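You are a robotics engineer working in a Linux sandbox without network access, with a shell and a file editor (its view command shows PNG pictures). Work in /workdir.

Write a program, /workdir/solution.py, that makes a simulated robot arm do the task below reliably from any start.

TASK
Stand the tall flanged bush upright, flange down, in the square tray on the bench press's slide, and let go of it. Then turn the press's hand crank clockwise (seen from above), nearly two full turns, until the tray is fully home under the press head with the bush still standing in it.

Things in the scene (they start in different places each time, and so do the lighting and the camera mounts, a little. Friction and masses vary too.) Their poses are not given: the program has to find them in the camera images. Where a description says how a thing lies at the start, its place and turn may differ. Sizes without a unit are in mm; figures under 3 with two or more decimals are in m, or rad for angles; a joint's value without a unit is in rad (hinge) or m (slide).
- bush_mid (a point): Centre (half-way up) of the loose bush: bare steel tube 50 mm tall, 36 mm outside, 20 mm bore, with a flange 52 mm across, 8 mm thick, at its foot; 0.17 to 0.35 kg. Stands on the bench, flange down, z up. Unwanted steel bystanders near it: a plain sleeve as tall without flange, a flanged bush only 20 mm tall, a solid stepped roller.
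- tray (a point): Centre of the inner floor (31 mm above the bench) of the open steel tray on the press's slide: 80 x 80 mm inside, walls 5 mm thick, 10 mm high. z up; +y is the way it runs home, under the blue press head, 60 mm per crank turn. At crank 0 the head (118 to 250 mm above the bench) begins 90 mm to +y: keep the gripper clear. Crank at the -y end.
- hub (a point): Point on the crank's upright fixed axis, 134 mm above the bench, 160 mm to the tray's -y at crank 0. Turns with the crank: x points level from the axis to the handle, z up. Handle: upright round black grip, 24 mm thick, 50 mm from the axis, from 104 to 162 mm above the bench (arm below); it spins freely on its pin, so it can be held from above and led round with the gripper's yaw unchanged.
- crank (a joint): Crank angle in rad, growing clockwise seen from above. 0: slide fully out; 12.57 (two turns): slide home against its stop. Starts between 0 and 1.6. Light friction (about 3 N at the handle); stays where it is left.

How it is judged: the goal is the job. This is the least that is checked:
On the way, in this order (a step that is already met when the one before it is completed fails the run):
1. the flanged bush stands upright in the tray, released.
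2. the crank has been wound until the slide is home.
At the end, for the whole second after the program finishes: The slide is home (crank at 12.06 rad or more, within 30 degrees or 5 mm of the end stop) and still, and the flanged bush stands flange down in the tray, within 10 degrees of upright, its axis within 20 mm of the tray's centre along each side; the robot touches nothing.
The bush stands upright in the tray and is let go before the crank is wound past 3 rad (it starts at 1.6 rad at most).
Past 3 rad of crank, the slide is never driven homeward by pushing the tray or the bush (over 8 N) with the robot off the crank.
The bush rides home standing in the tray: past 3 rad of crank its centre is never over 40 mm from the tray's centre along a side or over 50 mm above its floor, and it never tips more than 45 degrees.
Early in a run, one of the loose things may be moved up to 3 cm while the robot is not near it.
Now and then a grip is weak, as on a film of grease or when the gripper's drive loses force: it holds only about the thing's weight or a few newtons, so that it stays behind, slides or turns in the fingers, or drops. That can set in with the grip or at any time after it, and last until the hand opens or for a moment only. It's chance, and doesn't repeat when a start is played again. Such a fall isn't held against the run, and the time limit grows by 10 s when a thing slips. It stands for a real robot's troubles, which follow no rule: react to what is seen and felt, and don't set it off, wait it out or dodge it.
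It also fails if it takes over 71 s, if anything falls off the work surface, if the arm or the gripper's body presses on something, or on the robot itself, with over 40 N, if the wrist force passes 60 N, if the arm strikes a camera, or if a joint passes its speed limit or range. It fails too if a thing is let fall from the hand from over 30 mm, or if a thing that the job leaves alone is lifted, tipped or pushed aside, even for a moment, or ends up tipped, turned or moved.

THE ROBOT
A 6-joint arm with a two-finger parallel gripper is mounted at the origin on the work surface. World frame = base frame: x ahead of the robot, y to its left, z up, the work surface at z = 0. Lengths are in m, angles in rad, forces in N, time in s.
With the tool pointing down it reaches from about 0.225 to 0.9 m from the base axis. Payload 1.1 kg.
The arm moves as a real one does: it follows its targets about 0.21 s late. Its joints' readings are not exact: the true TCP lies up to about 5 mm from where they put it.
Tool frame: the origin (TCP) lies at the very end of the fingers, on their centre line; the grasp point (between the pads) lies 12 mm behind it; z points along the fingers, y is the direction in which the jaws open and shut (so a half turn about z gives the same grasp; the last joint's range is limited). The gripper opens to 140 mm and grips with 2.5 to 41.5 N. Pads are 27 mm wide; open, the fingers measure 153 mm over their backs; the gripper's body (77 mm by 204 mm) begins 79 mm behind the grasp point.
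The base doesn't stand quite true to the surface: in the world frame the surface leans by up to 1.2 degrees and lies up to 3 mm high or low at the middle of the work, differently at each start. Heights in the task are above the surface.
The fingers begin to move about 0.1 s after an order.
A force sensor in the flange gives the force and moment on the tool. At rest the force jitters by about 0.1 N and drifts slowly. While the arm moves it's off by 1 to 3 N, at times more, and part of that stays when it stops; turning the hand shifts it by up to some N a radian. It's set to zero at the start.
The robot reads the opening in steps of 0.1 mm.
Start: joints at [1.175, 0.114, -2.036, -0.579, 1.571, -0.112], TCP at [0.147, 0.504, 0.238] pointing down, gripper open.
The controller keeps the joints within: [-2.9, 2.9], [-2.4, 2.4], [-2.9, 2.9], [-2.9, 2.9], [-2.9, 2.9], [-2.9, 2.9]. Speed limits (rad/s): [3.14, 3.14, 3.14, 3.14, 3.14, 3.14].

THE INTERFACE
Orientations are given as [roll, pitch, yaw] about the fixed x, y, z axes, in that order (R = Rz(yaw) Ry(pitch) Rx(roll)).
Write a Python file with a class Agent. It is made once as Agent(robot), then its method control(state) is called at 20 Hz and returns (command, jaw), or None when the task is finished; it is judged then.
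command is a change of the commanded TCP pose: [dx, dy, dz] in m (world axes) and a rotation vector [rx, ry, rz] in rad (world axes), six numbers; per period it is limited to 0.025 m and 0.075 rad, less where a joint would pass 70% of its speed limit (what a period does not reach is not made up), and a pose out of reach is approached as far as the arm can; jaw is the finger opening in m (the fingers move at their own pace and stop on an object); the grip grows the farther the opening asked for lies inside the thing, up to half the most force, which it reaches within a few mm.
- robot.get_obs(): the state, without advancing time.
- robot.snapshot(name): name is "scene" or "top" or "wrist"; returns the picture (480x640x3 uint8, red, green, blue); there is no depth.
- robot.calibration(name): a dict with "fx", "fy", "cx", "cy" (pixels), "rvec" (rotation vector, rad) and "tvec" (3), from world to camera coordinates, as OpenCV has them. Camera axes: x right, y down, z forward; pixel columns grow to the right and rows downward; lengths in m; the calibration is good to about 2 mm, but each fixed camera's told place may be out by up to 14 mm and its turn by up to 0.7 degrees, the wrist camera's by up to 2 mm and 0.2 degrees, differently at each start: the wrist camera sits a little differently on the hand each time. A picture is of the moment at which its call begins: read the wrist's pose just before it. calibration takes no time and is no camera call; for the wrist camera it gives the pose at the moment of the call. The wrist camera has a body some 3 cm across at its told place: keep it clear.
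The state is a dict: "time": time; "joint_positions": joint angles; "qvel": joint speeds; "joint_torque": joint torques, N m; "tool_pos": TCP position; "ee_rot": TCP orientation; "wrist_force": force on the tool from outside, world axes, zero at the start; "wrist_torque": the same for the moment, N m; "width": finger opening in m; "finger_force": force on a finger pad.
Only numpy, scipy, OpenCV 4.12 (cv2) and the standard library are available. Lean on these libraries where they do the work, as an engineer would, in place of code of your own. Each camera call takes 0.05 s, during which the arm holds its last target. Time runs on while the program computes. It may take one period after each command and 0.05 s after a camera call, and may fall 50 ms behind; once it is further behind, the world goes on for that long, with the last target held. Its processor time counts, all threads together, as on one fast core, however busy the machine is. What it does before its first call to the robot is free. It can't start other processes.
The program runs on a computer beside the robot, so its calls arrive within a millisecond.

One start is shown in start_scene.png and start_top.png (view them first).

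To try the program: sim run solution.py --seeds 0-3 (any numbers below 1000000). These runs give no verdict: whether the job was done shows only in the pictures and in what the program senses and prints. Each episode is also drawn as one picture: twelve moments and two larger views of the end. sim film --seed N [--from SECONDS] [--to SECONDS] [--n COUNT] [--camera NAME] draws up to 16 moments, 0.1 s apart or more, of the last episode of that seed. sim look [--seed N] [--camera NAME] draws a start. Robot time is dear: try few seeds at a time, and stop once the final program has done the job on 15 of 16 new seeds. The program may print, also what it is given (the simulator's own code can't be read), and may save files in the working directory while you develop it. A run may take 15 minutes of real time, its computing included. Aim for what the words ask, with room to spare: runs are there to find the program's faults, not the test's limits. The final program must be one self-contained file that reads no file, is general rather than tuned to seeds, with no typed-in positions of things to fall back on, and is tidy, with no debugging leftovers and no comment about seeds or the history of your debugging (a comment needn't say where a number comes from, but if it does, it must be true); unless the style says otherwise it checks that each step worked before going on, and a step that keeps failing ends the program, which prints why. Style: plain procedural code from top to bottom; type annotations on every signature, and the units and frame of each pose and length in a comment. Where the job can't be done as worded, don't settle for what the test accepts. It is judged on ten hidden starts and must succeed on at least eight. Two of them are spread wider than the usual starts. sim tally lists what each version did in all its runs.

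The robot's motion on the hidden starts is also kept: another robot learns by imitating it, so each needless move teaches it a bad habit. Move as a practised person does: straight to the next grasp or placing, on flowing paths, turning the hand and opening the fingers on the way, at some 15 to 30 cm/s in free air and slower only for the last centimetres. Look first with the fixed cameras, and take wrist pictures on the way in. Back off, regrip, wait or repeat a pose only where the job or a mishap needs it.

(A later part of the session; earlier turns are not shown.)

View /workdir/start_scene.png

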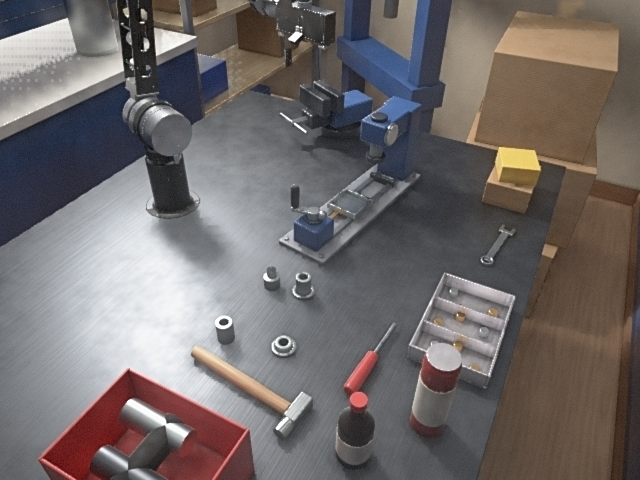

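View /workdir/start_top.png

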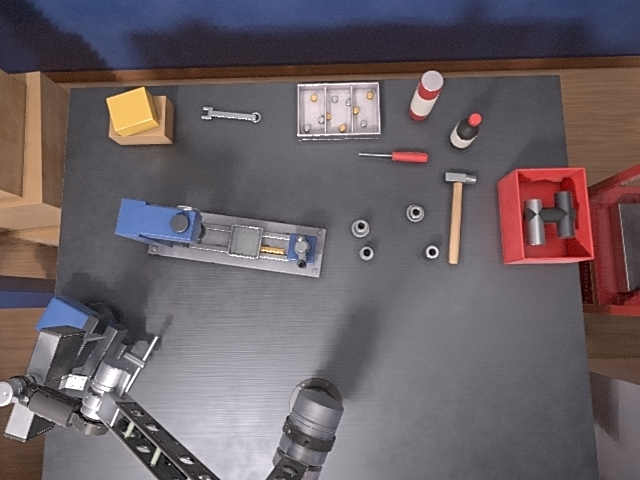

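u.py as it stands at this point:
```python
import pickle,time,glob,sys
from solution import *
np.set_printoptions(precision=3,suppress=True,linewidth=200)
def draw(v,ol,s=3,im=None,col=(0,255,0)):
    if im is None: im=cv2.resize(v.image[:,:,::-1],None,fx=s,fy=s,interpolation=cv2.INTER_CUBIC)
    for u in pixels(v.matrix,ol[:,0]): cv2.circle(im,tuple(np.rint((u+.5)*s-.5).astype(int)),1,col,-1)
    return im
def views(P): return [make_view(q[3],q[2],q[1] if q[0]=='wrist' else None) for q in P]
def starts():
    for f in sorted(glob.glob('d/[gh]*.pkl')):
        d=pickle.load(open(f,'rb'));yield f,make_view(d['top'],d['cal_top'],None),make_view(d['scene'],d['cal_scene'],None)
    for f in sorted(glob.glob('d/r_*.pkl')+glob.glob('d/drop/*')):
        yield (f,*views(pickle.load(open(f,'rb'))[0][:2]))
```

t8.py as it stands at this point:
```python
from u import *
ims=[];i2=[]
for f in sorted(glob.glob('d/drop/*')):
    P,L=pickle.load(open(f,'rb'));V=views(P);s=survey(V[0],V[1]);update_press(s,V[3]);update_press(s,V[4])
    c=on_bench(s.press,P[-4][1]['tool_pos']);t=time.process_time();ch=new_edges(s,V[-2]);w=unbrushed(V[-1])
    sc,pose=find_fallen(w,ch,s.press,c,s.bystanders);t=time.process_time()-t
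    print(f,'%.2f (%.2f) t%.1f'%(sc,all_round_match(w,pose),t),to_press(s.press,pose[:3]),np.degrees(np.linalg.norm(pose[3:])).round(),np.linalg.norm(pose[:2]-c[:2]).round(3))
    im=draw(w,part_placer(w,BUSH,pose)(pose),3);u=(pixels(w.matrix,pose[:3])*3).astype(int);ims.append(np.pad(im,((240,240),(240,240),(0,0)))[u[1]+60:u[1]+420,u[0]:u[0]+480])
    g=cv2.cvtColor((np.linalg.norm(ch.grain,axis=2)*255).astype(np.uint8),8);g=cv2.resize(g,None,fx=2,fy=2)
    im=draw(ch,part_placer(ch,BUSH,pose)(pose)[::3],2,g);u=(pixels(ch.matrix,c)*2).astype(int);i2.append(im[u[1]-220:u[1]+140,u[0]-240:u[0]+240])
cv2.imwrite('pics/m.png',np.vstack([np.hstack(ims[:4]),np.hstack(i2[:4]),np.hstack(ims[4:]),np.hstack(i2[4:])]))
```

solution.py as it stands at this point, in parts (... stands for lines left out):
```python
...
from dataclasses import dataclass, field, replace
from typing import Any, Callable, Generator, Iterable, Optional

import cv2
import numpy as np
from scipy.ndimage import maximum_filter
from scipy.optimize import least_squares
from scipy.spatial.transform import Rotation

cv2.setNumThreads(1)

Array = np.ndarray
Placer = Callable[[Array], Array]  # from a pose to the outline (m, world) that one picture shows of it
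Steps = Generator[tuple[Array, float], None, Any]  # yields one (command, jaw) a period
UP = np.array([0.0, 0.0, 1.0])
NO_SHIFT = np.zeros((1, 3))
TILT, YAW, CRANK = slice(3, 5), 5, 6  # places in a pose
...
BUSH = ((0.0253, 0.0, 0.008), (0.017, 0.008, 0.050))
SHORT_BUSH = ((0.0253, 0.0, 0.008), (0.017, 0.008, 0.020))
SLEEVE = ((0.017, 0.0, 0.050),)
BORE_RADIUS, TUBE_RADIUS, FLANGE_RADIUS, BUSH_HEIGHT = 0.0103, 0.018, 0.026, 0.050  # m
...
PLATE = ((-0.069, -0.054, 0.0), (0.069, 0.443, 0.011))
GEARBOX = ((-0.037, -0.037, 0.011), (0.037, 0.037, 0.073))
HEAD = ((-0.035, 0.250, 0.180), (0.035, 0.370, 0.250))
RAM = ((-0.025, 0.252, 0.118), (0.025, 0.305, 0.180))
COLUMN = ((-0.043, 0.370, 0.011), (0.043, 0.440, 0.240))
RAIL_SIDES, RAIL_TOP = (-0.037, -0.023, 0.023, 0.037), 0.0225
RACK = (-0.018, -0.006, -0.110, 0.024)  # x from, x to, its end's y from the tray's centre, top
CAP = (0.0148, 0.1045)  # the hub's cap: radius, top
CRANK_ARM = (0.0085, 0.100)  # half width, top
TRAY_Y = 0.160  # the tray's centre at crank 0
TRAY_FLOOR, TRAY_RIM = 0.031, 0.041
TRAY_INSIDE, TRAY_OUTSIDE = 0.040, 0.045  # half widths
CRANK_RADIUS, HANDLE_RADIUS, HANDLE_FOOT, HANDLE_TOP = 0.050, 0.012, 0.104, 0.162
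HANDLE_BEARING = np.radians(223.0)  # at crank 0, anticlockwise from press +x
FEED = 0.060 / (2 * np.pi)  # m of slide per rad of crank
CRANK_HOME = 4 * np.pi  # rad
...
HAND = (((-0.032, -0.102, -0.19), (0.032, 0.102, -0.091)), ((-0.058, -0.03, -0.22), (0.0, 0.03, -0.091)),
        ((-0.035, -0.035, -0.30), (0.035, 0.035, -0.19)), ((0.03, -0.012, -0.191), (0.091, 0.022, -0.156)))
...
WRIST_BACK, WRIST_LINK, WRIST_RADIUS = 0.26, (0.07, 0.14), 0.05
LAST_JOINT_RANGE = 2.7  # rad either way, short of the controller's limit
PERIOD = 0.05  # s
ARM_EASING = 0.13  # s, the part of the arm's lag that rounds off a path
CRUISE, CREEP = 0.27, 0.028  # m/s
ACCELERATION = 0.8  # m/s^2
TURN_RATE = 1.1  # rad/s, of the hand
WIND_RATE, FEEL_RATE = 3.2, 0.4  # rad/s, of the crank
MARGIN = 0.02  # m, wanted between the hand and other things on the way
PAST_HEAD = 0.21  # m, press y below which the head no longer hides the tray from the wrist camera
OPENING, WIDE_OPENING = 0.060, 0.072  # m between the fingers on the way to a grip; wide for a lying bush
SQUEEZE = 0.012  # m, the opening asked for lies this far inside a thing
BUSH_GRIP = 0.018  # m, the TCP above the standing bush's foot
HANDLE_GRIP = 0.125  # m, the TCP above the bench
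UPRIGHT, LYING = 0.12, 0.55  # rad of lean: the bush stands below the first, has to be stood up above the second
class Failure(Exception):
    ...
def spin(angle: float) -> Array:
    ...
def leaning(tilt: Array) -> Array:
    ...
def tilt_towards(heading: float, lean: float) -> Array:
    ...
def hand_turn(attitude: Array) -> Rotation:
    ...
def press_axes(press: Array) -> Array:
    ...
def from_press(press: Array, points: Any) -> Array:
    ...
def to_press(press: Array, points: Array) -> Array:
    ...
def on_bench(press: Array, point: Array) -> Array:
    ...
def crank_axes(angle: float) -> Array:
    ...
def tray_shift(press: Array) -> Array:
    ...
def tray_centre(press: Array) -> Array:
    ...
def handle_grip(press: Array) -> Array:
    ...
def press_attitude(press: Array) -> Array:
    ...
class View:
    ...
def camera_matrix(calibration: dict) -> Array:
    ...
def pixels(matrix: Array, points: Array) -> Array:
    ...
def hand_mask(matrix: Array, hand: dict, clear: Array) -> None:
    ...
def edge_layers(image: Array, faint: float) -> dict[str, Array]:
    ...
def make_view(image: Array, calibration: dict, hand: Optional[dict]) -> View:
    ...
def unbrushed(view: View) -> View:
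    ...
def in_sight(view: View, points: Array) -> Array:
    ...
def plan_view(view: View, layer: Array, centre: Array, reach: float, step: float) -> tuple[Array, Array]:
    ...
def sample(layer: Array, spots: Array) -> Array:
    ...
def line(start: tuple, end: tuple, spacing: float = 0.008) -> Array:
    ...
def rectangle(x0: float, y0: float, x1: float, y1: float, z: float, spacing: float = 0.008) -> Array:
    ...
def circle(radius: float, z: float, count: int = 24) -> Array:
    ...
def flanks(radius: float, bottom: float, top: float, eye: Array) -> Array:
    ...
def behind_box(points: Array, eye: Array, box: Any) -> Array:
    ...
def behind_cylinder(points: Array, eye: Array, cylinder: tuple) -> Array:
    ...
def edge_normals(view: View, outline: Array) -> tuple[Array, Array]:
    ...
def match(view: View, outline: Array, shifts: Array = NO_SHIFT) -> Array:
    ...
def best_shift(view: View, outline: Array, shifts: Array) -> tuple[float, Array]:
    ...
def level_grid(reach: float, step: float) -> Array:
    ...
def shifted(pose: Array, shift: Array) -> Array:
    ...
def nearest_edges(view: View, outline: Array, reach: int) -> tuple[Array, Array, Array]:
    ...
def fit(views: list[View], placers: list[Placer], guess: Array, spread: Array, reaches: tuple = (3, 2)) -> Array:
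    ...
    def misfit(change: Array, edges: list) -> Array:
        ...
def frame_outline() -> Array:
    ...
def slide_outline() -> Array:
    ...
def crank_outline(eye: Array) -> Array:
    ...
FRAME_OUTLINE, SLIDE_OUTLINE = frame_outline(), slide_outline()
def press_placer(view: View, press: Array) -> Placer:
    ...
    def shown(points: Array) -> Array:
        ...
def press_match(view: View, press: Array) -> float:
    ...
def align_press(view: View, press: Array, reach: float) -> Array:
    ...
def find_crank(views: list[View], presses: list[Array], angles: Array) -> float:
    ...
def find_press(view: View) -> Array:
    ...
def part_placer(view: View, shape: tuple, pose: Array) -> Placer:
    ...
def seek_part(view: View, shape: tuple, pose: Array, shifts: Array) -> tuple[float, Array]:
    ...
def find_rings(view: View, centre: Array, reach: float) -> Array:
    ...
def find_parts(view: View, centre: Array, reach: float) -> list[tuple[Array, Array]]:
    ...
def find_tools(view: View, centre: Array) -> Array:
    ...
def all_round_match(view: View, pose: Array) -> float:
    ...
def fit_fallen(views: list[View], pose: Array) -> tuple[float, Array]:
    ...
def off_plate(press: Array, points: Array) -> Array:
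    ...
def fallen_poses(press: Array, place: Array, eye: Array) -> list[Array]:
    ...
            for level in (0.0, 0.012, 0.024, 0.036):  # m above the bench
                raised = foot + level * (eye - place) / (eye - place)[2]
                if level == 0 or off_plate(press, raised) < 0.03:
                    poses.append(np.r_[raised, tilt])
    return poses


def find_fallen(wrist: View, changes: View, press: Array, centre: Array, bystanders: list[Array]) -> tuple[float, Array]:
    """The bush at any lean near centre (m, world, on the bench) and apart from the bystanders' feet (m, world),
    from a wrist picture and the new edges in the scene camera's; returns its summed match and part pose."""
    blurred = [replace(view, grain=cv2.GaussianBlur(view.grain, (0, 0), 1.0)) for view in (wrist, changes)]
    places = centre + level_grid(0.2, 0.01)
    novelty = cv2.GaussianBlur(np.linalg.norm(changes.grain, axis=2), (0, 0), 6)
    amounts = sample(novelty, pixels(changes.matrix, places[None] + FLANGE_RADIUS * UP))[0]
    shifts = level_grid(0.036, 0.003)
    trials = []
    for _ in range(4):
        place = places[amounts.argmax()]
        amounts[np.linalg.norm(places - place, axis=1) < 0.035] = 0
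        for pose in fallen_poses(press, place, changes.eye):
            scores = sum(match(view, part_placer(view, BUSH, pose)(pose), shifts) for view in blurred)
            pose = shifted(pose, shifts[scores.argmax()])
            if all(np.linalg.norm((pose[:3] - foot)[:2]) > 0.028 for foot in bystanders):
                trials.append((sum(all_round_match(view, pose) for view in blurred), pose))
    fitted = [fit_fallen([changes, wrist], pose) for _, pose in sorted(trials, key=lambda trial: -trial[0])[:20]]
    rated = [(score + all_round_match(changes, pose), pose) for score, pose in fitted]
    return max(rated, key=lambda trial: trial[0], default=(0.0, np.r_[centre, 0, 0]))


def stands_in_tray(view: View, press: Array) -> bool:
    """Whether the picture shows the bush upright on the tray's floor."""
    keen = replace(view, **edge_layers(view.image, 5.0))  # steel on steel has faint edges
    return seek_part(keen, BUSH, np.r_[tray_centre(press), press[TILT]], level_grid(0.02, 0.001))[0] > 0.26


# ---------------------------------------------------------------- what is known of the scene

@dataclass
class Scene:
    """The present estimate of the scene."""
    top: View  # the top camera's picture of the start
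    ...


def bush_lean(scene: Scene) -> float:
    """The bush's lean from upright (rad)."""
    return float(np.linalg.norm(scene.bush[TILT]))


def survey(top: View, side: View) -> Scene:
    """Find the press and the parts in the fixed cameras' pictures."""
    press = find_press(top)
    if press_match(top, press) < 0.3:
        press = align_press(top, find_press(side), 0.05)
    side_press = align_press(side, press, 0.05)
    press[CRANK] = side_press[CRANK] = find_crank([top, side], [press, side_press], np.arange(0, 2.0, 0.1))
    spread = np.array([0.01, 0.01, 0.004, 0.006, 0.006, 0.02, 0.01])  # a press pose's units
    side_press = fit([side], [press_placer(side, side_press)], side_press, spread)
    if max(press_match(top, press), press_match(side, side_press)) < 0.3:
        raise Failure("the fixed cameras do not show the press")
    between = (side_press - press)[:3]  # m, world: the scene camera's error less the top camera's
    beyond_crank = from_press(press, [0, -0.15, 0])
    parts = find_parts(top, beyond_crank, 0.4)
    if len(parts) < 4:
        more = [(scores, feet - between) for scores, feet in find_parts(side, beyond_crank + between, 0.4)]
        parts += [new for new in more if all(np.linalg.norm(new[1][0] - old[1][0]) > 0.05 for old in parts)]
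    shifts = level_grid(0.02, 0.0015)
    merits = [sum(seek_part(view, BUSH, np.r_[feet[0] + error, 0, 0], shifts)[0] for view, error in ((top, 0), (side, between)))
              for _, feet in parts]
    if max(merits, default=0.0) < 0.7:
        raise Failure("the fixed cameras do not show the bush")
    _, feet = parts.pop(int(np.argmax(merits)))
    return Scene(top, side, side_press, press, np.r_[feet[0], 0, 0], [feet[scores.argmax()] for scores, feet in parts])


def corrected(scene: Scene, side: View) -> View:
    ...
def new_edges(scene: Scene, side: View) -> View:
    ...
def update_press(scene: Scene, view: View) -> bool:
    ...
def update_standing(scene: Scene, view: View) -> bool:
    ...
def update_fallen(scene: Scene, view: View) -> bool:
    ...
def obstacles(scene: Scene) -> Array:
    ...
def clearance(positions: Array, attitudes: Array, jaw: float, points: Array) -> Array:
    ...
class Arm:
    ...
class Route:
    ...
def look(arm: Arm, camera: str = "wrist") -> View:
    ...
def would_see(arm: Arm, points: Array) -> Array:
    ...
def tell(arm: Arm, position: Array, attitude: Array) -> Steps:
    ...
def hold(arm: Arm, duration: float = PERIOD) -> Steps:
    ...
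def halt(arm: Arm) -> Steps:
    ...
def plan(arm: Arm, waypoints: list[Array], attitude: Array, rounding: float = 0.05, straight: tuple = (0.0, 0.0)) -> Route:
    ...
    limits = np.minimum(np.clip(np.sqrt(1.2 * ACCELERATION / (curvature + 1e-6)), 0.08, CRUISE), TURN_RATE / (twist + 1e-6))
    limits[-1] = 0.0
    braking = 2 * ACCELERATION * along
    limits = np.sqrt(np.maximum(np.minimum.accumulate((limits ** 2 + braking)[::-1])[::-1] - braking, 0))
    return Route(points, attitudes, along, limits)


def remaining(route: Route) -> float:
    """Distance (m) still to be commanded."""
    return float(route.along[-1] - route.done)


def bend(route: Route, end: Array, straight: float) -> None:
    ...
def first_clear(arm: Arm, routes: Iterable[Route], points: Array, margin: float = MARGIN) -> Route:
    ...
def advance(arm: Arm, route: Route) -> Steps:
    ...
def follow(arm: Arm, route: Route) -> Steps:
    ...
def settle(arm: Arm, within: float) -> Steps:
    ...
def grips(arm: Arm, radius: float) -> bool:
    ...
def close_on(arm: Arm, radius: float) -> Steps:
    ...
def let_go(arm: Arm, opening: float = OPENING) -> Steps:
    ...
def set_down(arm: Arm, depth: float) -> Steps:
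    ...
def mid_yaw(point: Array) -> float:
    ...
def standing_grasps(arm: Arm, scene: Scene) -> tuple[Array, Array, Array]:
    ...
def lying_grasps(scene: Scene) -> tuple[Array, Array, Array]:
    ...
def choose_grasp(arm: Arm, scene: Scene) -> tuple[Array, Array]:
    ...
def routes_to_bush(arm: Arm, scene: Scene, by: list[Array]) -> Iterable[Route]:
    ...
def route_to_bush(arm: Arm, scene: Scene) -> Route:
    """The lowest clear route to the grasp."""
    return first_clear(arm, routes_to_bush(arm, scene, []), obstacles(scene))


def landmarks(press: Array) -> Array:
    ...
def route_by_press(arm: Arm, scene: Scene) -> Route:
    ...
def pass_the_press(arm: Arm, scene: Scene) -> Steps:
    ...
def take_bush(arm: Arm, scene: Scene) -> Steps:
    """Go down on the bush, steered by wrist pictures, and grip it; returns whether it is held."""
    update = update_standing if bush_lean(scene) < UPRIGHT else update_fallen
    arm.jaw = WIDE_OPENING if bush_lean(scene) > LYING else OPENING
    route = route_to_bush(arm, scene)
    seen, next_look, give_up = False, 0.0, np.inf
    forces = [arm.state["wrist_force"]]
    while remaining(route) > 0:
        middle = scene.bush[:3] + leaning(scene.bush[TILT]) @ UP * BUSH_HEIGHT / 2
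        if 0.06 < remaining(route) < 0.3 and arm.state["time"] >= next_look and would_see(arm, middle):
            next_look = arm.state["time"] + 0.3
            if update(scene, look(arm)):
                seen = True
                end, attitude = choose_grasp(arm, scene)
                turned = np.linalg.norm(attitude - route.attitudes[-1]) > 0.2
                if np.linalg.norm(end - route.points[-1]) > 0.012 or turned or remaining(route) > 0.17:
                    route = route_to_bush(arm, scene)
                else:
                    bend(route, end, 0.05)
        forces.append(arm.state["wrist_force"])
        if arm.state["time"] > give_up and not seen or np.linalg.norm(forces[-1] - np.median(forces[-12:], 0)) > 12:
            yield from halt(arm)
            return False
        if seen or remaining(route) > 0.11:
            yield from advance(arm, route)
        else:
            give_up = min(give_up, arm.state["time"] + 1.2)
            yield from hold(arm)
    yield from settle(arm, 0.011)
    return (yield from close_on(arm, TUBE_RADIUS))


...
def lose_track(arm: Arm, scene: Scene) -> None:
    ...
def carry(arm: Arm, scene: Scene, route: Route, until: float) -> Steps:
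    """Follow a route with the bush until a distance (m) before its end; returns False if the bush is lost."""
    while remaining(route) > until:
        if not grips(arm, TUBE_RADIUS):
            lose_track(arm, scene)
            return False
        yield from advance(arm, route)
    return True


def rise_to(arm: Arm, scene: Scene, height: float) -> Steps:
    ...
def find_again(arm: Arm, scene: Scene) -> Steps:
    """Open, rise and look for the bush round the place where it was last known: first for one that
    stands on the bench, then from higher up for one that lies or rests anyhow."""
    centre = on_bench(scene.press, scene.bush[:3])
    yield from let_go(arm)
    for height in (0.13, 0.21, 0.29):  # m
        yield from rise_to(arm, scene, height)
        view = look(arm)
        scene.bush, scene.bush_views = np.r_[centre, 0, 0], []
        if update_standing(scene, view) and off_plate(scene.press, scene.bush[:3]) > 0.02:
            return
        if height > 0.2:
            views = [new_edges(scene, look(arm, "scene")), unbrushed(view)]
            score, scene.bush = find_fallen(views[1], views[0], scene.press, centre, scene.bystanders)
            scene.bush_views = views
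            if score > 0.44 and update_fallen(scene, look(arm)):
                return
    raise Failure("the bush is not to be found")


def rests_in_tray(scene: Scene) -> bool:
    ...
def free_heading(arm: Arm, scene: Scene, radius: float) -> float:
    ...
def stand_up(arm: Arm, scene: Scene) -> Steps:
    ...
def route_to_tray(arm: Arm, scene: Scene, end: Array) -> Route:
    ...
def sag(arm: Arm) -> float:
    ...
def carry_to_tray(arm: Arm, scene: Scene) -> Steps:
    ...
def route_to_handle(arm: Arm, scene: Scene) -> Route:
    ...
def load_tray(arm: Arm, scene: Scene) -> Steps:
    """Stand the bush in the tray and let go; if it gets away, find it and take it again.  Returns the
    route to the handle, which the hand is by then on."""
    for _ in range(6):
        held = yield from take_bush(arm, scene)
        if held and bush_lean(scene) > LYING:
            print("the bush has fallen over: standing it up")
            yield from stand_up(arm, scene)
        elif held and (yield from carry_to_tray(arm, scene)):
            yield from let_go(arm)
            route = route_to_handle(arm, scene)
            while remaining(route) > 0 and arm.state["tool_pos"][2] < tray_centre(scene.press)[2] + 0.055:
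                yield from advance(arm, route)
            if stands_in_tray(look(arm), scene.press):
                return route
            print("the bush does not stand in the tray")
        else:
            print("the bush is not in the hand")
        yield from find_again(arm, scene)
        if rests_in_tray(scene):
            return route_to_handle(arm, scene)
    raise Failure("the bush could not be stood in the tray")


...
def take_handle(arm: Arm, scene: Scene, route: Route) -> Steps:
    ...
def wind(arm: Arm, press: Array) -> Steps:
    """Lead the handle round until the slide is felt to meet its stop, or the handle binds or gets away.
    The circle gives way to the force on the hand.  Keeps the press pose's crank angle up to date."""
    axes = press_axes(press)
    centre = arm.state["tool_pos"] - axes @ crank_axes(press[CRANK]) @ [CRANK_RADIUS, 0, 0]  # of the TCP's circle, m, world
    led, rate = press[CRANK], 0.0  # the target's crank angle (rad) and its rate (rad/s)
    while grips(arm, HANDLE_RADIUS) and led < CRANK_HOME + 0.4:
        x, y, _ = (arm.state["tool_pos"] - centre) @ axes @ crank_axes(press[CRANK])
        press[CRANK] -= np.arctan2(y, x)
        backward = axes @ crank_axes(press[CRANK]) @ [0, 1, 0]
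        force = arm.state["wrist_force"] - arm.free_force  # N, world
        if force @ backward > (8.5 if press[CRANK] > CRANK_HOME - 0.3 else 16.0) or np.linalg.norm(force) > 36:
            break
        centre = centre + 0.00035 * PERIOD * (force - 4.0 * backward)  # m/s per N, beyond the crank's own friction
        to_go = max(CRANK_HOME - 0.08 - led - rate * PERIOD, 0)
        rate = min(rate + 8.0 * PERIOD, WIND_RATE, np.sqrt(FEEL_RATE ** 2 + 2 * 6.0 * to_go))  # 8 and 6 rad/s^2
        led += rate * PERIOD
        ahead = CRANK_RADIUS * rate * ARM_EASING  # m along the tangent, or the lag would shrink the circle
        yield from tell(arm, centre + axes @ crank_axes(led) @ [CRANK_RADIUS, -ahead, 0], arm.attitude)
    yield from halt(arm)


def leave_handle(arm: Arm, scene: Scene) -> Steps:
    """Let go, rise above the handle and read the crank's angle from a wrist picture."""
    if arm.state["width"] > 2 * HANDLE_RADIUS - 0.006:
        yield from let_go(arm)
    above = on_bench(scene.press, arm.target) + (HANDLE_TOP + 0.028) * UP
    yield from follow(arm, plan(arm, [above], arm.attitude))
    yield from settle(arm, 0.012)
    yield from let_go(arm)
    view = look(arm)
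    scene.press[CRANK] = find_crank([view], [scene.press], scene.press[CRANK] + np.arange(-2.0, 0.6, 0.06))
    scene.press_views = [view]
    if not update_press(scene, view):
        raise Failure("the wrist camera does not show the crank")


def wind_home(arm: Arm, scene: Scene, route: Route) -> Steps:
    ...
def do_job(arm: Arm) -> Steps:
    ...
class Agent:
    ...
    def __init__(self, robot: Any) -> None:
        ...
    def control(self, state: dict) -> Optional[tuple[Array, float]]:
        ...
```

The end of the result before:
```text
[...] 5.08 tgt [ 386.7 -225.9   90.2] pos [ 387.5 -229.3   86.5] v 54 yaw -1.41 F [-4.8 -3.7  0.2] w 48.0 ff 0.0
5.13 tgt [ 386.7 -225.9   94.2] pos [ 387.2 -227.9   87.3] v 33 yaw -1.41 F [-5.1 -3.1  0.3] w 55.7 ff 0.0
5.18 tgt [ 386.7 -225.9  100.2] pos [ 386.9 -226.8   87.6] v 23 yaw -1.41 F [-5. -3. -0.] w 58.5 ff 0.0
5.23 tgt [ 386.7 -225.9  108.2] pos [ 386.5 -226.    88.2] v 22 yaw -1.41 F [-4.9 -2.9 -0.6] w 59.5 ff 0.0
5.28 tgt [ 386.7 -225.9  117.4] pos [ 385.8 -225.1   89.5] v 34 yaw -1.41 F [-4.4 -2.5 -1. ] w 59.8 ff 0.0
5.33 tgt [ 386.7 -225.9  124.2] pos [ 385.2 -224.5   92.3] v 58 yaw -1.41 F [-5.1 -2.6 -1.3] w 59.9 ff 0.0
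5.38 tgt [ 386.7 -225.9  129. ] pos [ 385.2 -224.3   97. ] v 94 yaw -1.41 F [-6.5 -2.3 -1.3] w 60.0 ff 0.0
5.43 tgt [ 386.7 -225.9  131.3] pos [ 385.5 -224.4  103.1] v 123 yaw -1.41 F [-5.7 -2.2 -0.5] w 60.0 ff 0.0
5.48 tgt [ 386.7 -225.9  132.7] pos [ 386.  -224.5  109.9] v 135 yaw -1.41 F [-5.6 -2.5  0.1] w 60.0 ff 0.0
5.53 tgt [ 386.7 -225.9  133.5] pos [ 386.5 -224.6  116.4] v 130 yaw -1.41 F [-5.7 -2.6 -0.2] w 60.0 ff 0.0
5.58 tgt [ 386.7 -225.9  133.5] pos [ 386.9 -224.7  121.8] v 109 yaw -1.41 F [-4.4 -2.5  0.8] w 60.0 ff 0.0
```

```bash
cd /workdir && cat > mkfall.py <<'E'
from u import *
out=[]
for f in sorted(glob.glob('d/drop/*')+glob.glob('d/old/r_*')+glob.glob('d/r_*')):
    P,L=pickle.load(open(f,'rb'))
    if 'drop' in f: pairs=[(len(P)-1,len(P)-2)]
    else: pairs=[(i-1,i) for i in range(2,len(P)-4) if P[i][0]=='scene' and P[i-1][0]=='wrist' and P[i+1][0]=='wrist']
    if not pairs: continue
    tg=min([l[0]['time'] for l in L if l[0]['finger_force']>10],default=99)
    V=views([p for p in P if p[1]['time']<tg]);s=survey(V[0],V[1])
    for v in V[2:4]:
        if in_sight(v,landmarks(s.press)).all(): update_press(s,v)
    if not s.press_views: continue
    for v in V[-3:]: update_standing(s,v)
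    for wi,si in pairs:
        w,sc=views([P[wi],P[si]])
        out.append((f,unbrushed(w),new_edges(s,sc),s.press,on_bench(s.press,P[wi][1]['tool_pos']),s.bystanders))
        print(f,wi,P[wi][1]['tool_pos'])
pickle.dump(out,open('d/fall.pk','wb'))
E
python3 mkfall.py
cat > t8.py <<'E'
from u import *
ims=[]
def crop(im,u,r=130): return np.pad(im,((r,r),(r,r),(0,0)))[u[1]:u[1]+2*r,u[0]:u[0]+2*r].copy()
for k,(f,w,ch,press,c,by) in enumerate(pickle.load(open('d/fall.pk','rb'))):
    t=time.process_time();sc,pose=find_fallen(w,ch,press,c,by);t=time.process_time()-t
    print(k,f[-18:],'%.2f (%.2f) t%.1f'%(sc,all_round_match(w,pose[:5]),t),to_press(press,pose[:3]),np.degrees(np.linalg.norm(pose[3:5])).round(),pose[5:])
    mid=pose[:3]+leaning(pose[3:5])@UP*.025
    u=(pixels(w.matrix,mid)*2.5).astype(int).clip(0,[1599,1199]);a=crop(draw(w,part_placer(w,BUSH,pose)(pose),2.5),u)
    cv2.putText(a,'%d %.2f'%(k,sc),(5,20),0,.6,(0,255,255),2);ims.append(a)
while len(ims)%6: ims.append(ims[0]*0)
cv2.imwrite('pics/m.png',np.vstack([np.hstack(ims[i:i+6]) for i in range(0,len(ims),6)]))
E
python3 t8.py
```

View /workdir/pics/m.png

```text
d/drop/r_1799222284_936.pkl 12 [0.573 0.043 0.168]
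d/drop/r_1799222285_118.pkl 12 [ 0.565 -0.052  0.172]
d/drop/r_1799222286_650.pkl 12 [ 0.485 -0.056  0.17 ]
d/drop/r_1799222286_827.pkl 12 [0.424 0.    0.175]
d/drop/r_1799222299_936.pkl 10 [0.536 0.071 0.173]
d/drop/r_1799222301_37.pkl 14 [0.524 0.044 0.17 ]
d/drop/r_1799222301_811.pkl 11 [ 0.417 -0.078  0.173]
d/drop/r_1799222302_749.pkl 12 [0.489 0.049 0.17 ]
d/old/r_1799223237_650.pkl 10 [ 0.5   -0.004  0.201]
d/old/r_1799223238_936.pkl 8 [0.561 0.095 0.199]
d/r_1799223304_518.pkl 8 [0.589 0.143 0.2  ]
d/r_1799223331_576.pkl 10 [0.585 0.234 0.204]
d/r_1799223345_686.pkl 9 [0.532 0.195 0.203]
d/r_1799223347_462.pkl 8 [0.503 0.038 0.201]
d/r_1799223517_302.pkl 9 [0.487 0.101 0.208]
0 1799222284_936.pkl 0.68 (0.32) t1.0 [0.131 0.046 0.026] 101.0 []
1 1799222285_118.pkl 0.75 (0.33) t0.6 [ 0.069 -0.137  0.028] 101.0 []
2 1799222286_650.pkl 0.54 (0.29) t1.2 [-0.107 -0.034  0.026] 80.0 []
3 1799222286_827.pkl 1.28 (0.82) t0.7 [-0.152  0.018 -0.004] 1.0 []
4 1799222299_936.pkl 1.32 (0.76) t0.7 [-0.141  0.028  0.001] 1.0 []
5 _1799222301_37.pkl 0.88 (0.68) t1.7 [0.043 0.143 0.038] 1.0 []
6 1799222301_811.pkl 1.14 (0.59) t1.0 [-0.109 -0.01   0.025] 101.0 []
7 1799222302_749.pkl 0.50 (0.24) t0.8 [-0.105  0.082  0.025] 99.0 []
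8 1799223237_650.pkl 0.51 (0.16) t0.5 [-0.175 -0.049  0.025] 99.0 []
9 1799223238_936.pkl 0.67 (0.30) t0.8 [0.128 0.052 0.023] 93.0 []
10 1799223304_518.pkl 0.96 (0.64) t1.4 [0.015 0.167 0.032] 1.0 []
11 1799223331_576.pkl 0.92 (0.67) t1.4 [0.01  0.177 0.026] 2.0 []
12 1799223345_686.pkl 0.47 (0.35) t0.5 [0.128 0.179 0.029] 102.0 []
13 1799223347_462.pkl 0.66 (0.44) t1.0 [0.109 0.007 0.026] 89.0 []
14 1799223517_302.pkl 0.50 (0.25) t0.4 [-0.157 -0.002  0.007] 16.0 []
```

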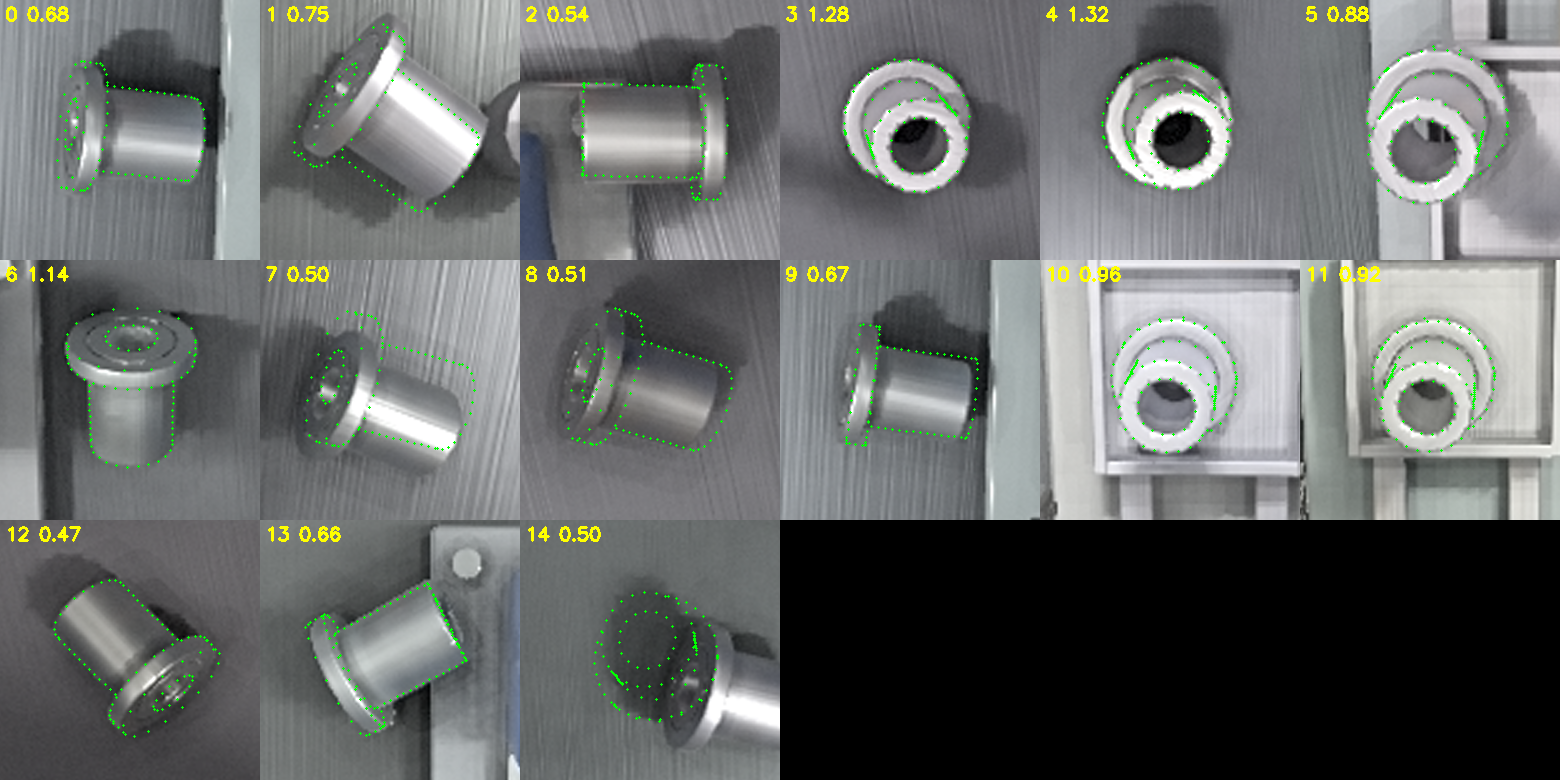

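```bash
cd /workdir && python3 - <<'E'
s=open('solution.py').read()
a=s.index('def find_fallen(');b=s.index('def stands_in_tray(')
s=s[:a]+'''def find_fallen(wrist: View, changes: View, press: Array, centre: Array, bystanders: list[Array]) -> tuple[float, Array]:
    """The bush at any lean near centre (m, world, on the bench) and apart from the bystanders' feet (m, world),
    from a wrist picture and the new edges in the scene camera's, which may be some mm out; returns its
    summed match and part pose."""
    blurred = [replace(view, grain=cv2.GaussianBlur(view.grain, (0, 0), 1.0)) for view in (wrist, changes)]
    places = centre + level_grid(0.2, 0.01)
    novelty = cv2.GaussianBlur(np.linalg.norm(changes.grain, axis=2), (0, 0), 6)
    amounts = sample(novelty, pixels(changes.matrix, places[None] + FLANGE_RADIUS * UP))[0]
    shifts = level_grid(0.036, 0.003)
    disagreement = (cdist(shifts, shifts) / 0.04).astype(np.float32) ** 2  # what it costs in match
    trials = []
    for _ in range(4):
        place = places[amounts.argmax()]
        amounts[np.linalg.norm(places - place, axis=1) < 0.035] = 0
        for pose in fallen_poses(press, place, changes.eye):
            in_wrist, in_changes = (match(view, part_placer(view, BUSH, pose)(pose), shifts) for view in blurred)
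            allowed = in_changes - disagreement
            best = (in_wrist + allowed.max(1)).argmax()
            poses = shifted(pose, shifts[best]), shifted(pose, shifts[allowed[best].argmax()])
            if all(np.linalg.norm((poses[0][:3] - foot)[:2]) > 0.028 for foot in bystanders):
                trials.append((sum(map(all_round_match, blurred, poses)), poses[0]))
    rated = []
    for _, pose in sorted(trials, key=lambda trial: -trial[0])[:20]:
        score, pose = fit_fallen([wrist], pose)
        rated.append((score + all_round_match(changes, seek_part(changes, BUSH, pose, level_grid(0.012, 0.0015))[1]), pose))
    return max(rated, key=lambda trial: trial[0], default=(0.0, np.r_[centre, 0, 0]))


'''+s[b:]
s=s.replace('from scipy.spatial.transform','from scipy.spatial.distance import cdist\nfrom scipy.spatial.transform')
open('solution.py','w').write(s)
E
python3 t8.py
```

View /workdir/pics/m.png

```text
0 1799222284_936.pkl 0.81 (0.41) t1.2 [0.13  0.049 0.024] 100.0 []
1 1799222285_118.pkl 0.84 (0.35) t0.6 [ 0.068 -0.139  0.024] 103.0 []
2 1799222286_650.pkl 0.60 (0.34) t1.5 [-0.106 -0.034  0.026] 80.0 []
3 1799222286_827.pkl 1.47 (0.82) t0.8 [-0.151  0.018 -0.004] 1.0 []
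4 1799222299_936.pkl 1.42 (0.78) t0.9 [-0.143  0.029 -0.004] 1.0 []
5 _1799222301_37.pkl 1.04 (0.72) t2.1 [0.044 0.144 0.034] 1.0 []
6 1799222301_811.pkl 1.14 (0.59) t1.2 [-0.109 -0.01   0.025] 101.0 []
7 1799222302_749.pkl 0.58 (0.29) t1.0 [-0.102  0.089  0.024] 101.0 []
8 1799223237_650.pkl 0.74 (0.36) t0.6 [-0.169 -0.05   0.025] 99.0 []
9 1799223238_936.pkl 0.75 (0.33) t1.0 [0.132 0.049 0.025] 102.0 []
10 1799223304_518.pkl 1.07 (0.71) t2.1 [0.016 0.169 0.023] 0.0 []
11 1799223331_576.pkl 1.00 (0.72) t2.0 [0.011 0.178 0.022] 1.0 []
12 1799223345_686.pkl 0.50 (0.33) t0.6 [0.128 0.178 0.026] 102.0 []
13 1799223347_462.pkl 0.73 (0.49) t1.5 [0.109 0.007 0.026] 90.0 []
14 1799223517_302.pkl 0.59 (0.30) t0.7 [-0.167  0.006  0.026] 102.0 []
```

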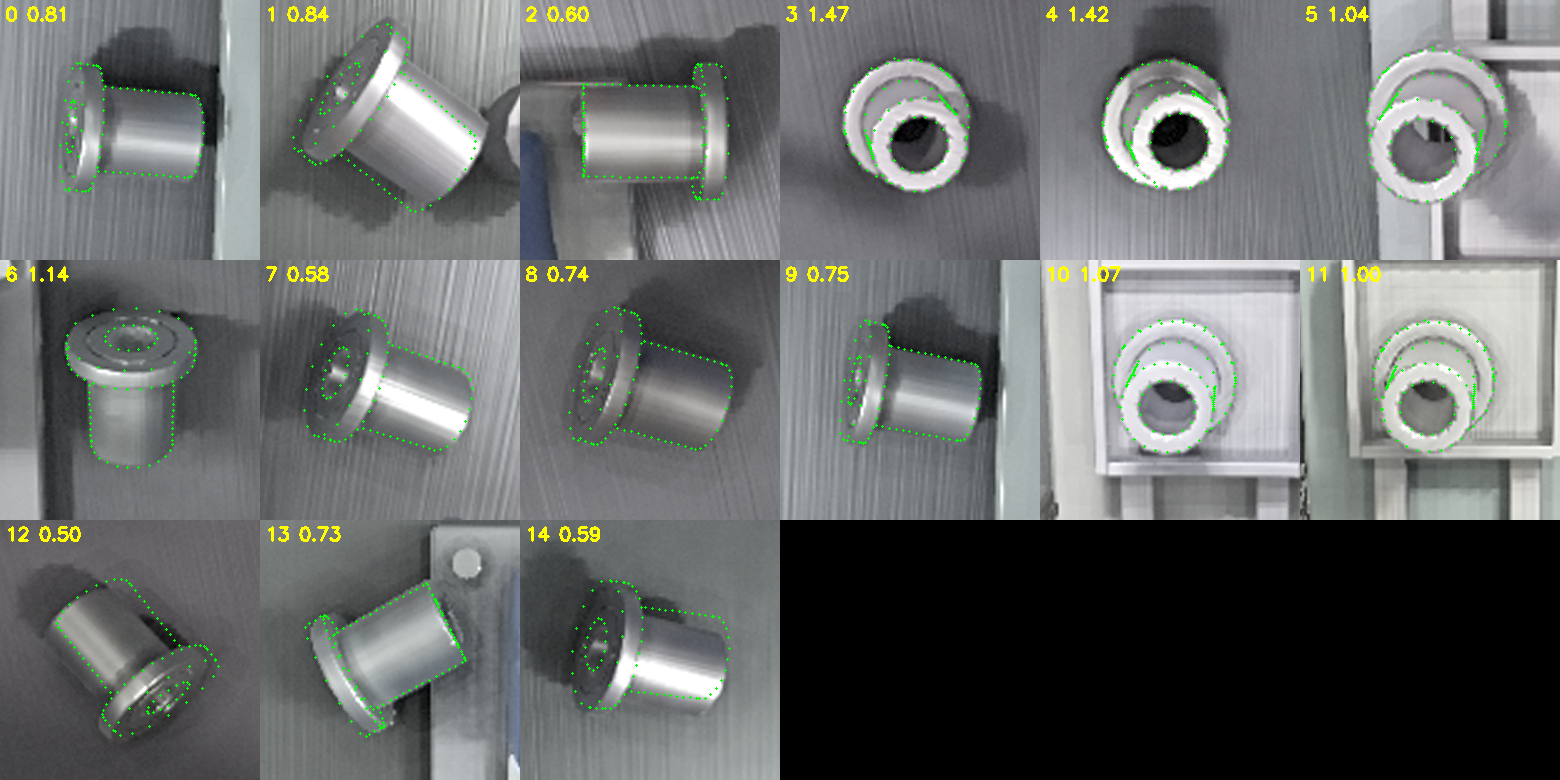

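```bash
cd /workdir && python3 - <<'E'
s=open('solution.py').read()
def rep(a,b):
    global s
    assert s.count(a)==1,(s.count(a),a)
    s=s.replace(a,b)
rep('''def find_fallen(wrist''','''def views_to_fit(wrist: View, changes: View, press: Array, pose: Array) -> list[View]:
    """The pictures that place the fallen bush near a part pose.  The scene camera's is true only at the
    press, and only there is it needed for the height."""
    return [changes, wrist] if off_plate(press, pose[:3]) < 0.02 else [wrist]


def find_fallen(wrist''')
rep("score, pose = fit_fallen([wrist], pose)","score, pose = fit_fallen(views_to_fit(wrist, changes, press, pose), pose)")
rep('''            views = [new_edges(scene, look(arm, "scene")), unbrushed(view)]
            score, scene.bush = find_fallen(views[1], views[0], scene.press, centre, scene.bystanders)
            scene.bush_views = views
            if score > 0.44 and update_fallen(scene, look(arm)):
                return
''','''            wrist, changes = unbrushed(view), new_edges(scene, look(arm, "scene"))
            score, scene.bush = find_fallen(wrist, changes, scene.press, centre, scene.bystanders)
            scene.bush_views = views_to_fit(wrist, changes, scene.press, scene.bush)
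            needed = 0.46 if bush_lean(scene) > LYING else 0.7  # an upright bush has the plainer edges
            if score > needed and update_fallen(scene, look(arm)):
                return
''')
# slow last centimetres on a fallen bush
rep('''def remaining(route''','''def slow_end(route: Route, length: float, speed: float) -> None:
    """Limit the speed (m/s) on the last length (m) of a route."""
    before = np.maximum(route.along[-1] - length - route.along, 0)
    route.limits = np.minimum(route.limits, np.sqrt(speed ** 2 + 2 * ACCELERATION * before))


def remaining(route''')
rep('''    """The lowest clear route to the grasp."""
    return first_clear(arm, routes_to_bush(arm, scene, []), obstacles(scene))
''','''    """The lowest clear route to the grasp; its end is slow if the bush has fallen and its pose is less sure."""
    route = first_clear(arm, routes_to_bush(arm, scene, []), obstacles(scene))
    if has_fallen(scene):
        slow_end(route, 0.055, 0.045)
    return route
''')
rep('''def survey(top''','''def has_fallen(scene: Scene) -> bool:
    """Whether the bush does anything but stand on the bench."""
    return bush_lean(scene) > UPRIGHT or bool(off_plate(scene.press, scene.bush[:3]) < 0.01)


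def survey(top''')
rep("update = update_standing if bush_lean(scene) < UPRIGHT else update_fallen","update = update_fallen if has_fallen(scene) else update_standing")
rep('''        if not grips(arm, TUBE_RADIUS):
            lose_track(arm, scene)
            return False
''','''        if not grips(arm, TUBE_RADIUS):
            lose_track(arm, scene)
            if arm.target[2] < arm.state["tool_pos"][2]:  # or the fingers would come down on it
                yield from halt(arm)
            return False
''')
rep("while grips(arm, HANDLE_RADIUS) and led < CRANK_HOME + 0.4:",'while grips(arm, HANDLE_RADIUS) and arm.state["finger_force"] > 0.2 and led < CRANK_HOME + 0.4:')
rep('''    if arm.state["width"] > 2 * HANDLE_RADIUS - 0.006:
        yield from let_go(arm)
''','''    empty = arm.state["width"] < 2 * HANDLE_RADIUS - 0.006  # then the fingers open only once clear of the handle
    if not empty:
        yield from let_go(arm)
''')
rep('''    yield from let_go(arm)
    view = look(arm)
    scene.press[CRANK] = find_crank([view], [scene.press], scene.press[CRANK] + np.arange(-2.0, 0.6, 0.06))
''','''    if empty:
        yield from let_go(arm)
        yield from hold(arm, 0.2)
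    view = look(arm)
    farthest = min(scene.press[CRANK] + 0.6, CRANK_HOME + 0.1)  # rad; a lost handle may be any way behind
    scene.press[CRANK] = find_crank([view], [scene.press], np.arange(farthest, max(farthest - 2 * np.pi, -0.1), -0.06))
''')
open('solution.py','w').write(s)
E
python3 t8.py
cat > t13.py <<'E'
from u import *
for f in sorted(glob.glob('d/old/r_*')+glob.glob('d/r_*')):
    P,L=pickle.load(open(f,'rb'))
    th=[l[0]['time'] for l in L if l[0]['finger_force']>10 and l[0]['width']<.027 and l[0]['tool_pos'][2]>.11]
    if not th: continue
    V=views(P);s=survey(V[0],V[1]);pre=[i for i,p in enumerate(P) if p[1]['time']<th[0]]
    for i in (2,3):
        if in_sight(V[i],landmarks(s.press)).all(): update_press(s,V[i])
    for i in pre[-2:]: update_press(s,V[i])
    r=[]
    for i,p in enumerate(P[:-3]):
        if p[0]=='wrist' and p[1]['time']>th[0] and p[1]['tool_pos'][2]>.172:
            t=time.process_time();A=np.arange(CRANK_HOME+.1,CRANK_HOME+.1-2*np.pi,-.06);a=find_crank([V[i]],[s.press],A);t=time.process_time()-t
            sc=[]
            for b in A:
                eye=to_press(s.press,V[i].eye);x=0
                for o in (crank_outline(eye@crank_axes(b))@crank_axes(b).T,SLIDE_OUTLINE+[0,TRAY_Y+FEED*b,0]):
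                    o=from_press(s.press,o);x+=match(V[i],o[in_sight(V[i],o[:,0])])[0]
                sc.append(x)
            sc=np.array(sc);r.append('%.2f(%.2f/%.2f)'%(a,sc.max(),sc[np.abs((A-a+np.pi)%(2*np.pi)-np.pi)>.4].max()))
    print(f[-18:],'t%.2f'%t,*r)
E
python3 t13.py
```

```text
0 1799222284_936.pkl 0.81 (0.41) t1.3 [0.13  0.049 0.024] 100.0 []
1 1799222285_118.pkl 0.84 (0.35) t0.7 [ 0.068 -0.139  0.024] 103.0 []
2 1799222286_650.pkl 0.60 (0.34) t1.7 [-0.106 -0.034  0.026] 80.0 []
3 1799222286_827.pkl 1.47 (0.82) t0.9 [-0.151  0.018 -0.004] 1.0 []
4 1799222299_936.pkl 1.42 (0.78) t0.9 [-0.143  0.029 -0.004] 1.0 []
5 _1799222301_37.pkl 1.03 (0.71) t2.3 [0.045 0.145 0.03 ] 2.0 []
6 1799222301_811.pkl 1.14 (0.59) t1.3 [-0.109 -0.01   0.025] 101.0 []
7 1799222302_749.pkl 0.58 (0.29) t1.0 [-0.102  0.089  0.024] 101.0 []
8 1799223237_650.pkl 0.74 (0.36) t0.7 [-0.169 -0.05   0.025] 99.0 []
9 1799223238_936.pkl 0.75 (0.33) t1.2 [0.132 0.049 0.025] 102.0 []
10 1799223304_518.pkl 1.05 (0.69) t2.4 [0.016 0.168 0.027] 0.0 []
11 1799223331_576.pkl 1.00 (0.72) t2.4 [0.011 0.178 0.018] 1.0 []
12 1799223345_686.pkl 0.50 (0.33) t0.7 [0.128 0.178 0.026] 102.0 []
13 1799223347_462.pkl 0.73 (0.49) t1.6 [0.109 0.007 0.026] 90.0 []
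14 1799223517_302.pkl 0.59 (0.30) t0.7 [-0.167  0.006  0.026] 102.0 []
Traceback (most recent call last):
  File "/workdir/t13.py", line 21, in <module>
    print(f[-18:],'t%.2f'%t,*r)
                          ^
NameError: name 't' is not defined. Did you mean: 'th'?
```

```bash
cd /workdir && python3 - <<'E'
s=open('solution.py').read()
a=s.index('def views_to_fit(');b=s.index('def stands_in_tray(')
s=s[:a]+'''def side_error(press: Array, pose: Array) -> float:
    """How far (m) the scene camera, corrected at the press, may still be out at a part pose."""
    return 0.0 if off_plate(press, pose[:3]) < 0.02 else 0.011


def find_fallen(wrist: View, changes: View, press: Array, centre: Array, bystanders: list[Array]) -> tuple[float, Array]:
    """The bush at any lean near centre (m, world, on the bench) and apart from the bystanders' feet (m, world),
    from a wrist picture and the new edges in the scene camera's; returns its summed match and part pose."""
    blurred = [replace(view, grain=cv2.GaussianBlur(view.grain, (0, 0), 1.0)) for view in (wrist, changes)]
    places = centre + level_grid(0.2, 0.01)
    novelty = cv2.GaussianBlur(np.linalg.norm(changes.grain, axis=2), (0, 0), 6)
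    amounts = sample(novelty, pixels(changes.matrix, places[None] + FLANGE_RADIUS * UP))[0]
    shifts = level_grid(0.036, 0.003)
    apart = cdist(shifts, shifts).astype(np.float32)  # m
    trials = []
    for _ in range(4):
        place = places[amounts.argmax()]
        amounts[np.linalg.norm(places - place, axis=1) < 0.035] = 0
        for pose in fallen_poses(press, place, changes.eye):
            in_wrist, in_changes = (match(view, part_placer(view, BUSH, pose)(pose), shifts) for view in blurred)
            in_changes = np.where(apart <= side_error(press, pose), in_changes, -1)
            best = (in_wrist + in_changes.max(1)).argmax()
            poses = shifted(pose, shifts[best]), shifted(pose, shifts[in_changes[best].argmax()])
            if all(np.linalg.norm((poses[0][:3] - foot)[:2]) > 0.028 for foot in bystanders):
                trials.append((sum(map(all_round_match, blurred, poses)), poses[0]))
    rated = []
    for _, pose in sorted(trials, key=lambda trial: -trial[0])[:20]:
        error = side_error(press, pose)
        score, pose = fit_fallen([wrist] if error else [changes, wrist], pose)
        rated.append((score + all_round_match(changes, seek_part(changes, BUSH, pose, level_grid(error, 0.0015))[1]), pose))
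    return max(rated, key=lambda trial: trial[0], default=(0.0, np.r_[centre, 0, 0]))


'''+s[b:]
s=s.replace("scene.bush_views = views_to_fit(wrist, changes, scene.press, scene.bush)","scene.bush_views = [wrist] if side_error(scene.press, scene.bush) else [changes, wrist]")
open('solution.py','w').write(s)
E
python3 t8.py; sed -i 's/    r=\[\]/    r=[];t=0/' t13.py; python3 t13.py
```

```text
0 1799222284_936.pkl 0.81 (0.41) t1.3 [0.13  0.049 0.024] 100.0 []
1 1799222285_118.pkl 0.98 (0.44) t0.7 [ 0.066 -0.14   0.024] 100.0 []
2 1799222286_650.pkl 0.57 (0.32) t1.7 [-0.105 -0.022  0.026] 80.0 []
3 1799222286_827.pkl 1.47 (0.82) t0.9 [-0.151  0.018 -0.004] 1.0 []
4 1799222299_936.pkl 1.42 (0.78) t1.0 [-0.143  0.029 -0.004] 1.0 []
5 _1799222301_37.pkl 0.88 (0.68) t2.3 [0.043 0.143 0.038] 1.0 []
6 1799222301_811.pkl 1.14 (0.59) t1.3 [-0.109 -0.01   0.025] 101.0 []
7 1799222302_749.pkl 0.58 (0.29) t1.0 [-0.102  0.089  0.024] 101.0 []
8 1799223237_650.pkl 0.74 (0.36) t0.7 [-0.169 -0.05   0.025] 99.0 []
9 1799223238_936.pkl 0.75 (0.33) t1.2 [0.132 0.049 0.025] 102.0 []
10 1799223304_518.pkl 0.96 (0.64) t2.2 [0.015 0.167 0.032] 1.0 []
11 1799223331_576.pkl 0.92 (0.67) t2.1 [0.01  0.177 0.026] 2.0 []
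12 1799223345_686.pkl 0.50 (0.33) t0.6 [0.128 0.178 0.026] 102.0 []
13 1799223347_462.pkl 0.73 (0.49) t1.5 [0.109 0.007 0.026] 90.0 []
14 1799223517_302.pkl 0.58 (0.28) t0.7 [-0.168  0.005  0.025] 101.0 []
1799222123_315.pkl t0.00
1799222184_315.pkl t0.00
1799222187_473.pkl t0.00
1799222227_315.pkl t0.00
_1799222228_28.pkl t0.00
1799222410_828.pkl t0.00
1799222413_228.pkl t0.00
1799222413_504.pkl t0.00
1799222416_588.pkl t0.00
1799222430_946.pkl t0.00
1799222435_278.pkl t0.00
1799222436_631.pkl t0.00
1799222442_458.pkl t0.00
1799222449_966.pkl t0.00
1799222459_842.pkl t0.00
1799223064_610.pkl t0.03 12.55(0.81/0.27)
1799223065_463.pkl t0.03 12.55(0.39/0.25)
1799223067_602.pkl t0.03 12.55(0.38/0.22)
1799223071_228.pkl t0.03 12.55(0.43/0.37)
1799223094_107.pkl t0.04 12.55(0.61/0.35)
1799223094_259.pkl t0.04 12.55(0.45/0.26)
1799223094_429.pkl t0.04 12.55(0.38/0.31)
_1799223113_83.pkl t0.03 12.55(0.49/0.35)
1799223224_118.pkl t0.04 12.55(0.44/0.34)
1799223227_827.pkl t0.04 12.61(0.45/0.28)
1799223237_650.pkl t0.03 12.61(0.52/0.29)
1799223238_936.pkl t0.04 12.61(0.53/0.32)
1799223298_427.pkl t0.04 12.55(0.61/0.30)
1799223304_518.pkl t0.04 10.45(0.53/0.35) 10.45(0.59/0.36) 10.45(0.62/0.39) 12.55(0.71/0.32)
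1799223305_390.pkl t0.03 9.31(0.40/0.24) 9.31(0.41/0.26) 9.31(0.47/0.26) 12.55(0.54/0.33)
1799223327_660.pkl t0.03 7.03(0.90/0.39) 7.03(1.15/0.64) 7.03(1.16/0.50) 12.49(0.37/0.32)
1799223331_576.pkl t0.04 10.09(0.30/0.24) 10.09(0.34/0.26) 6.73(0.40/0.30) 6.67(0.43/0.38) 8.11(0.44/0.41) 6.61(0.34/0.32) 7.87(0.38/0.36) 6.67(0.30/0.28) 10.09(0.37/0.30) 8.89(0.34/0.20) 8.95(0.29/0.27) 9.19(0.21/0.20) 6.85(0.60/0.38)
1799223345_686.pkl t0.04 12.55(0.44/0.35)
1799223347_462.pkl t0.04 12.55(0.48/0.25)
```

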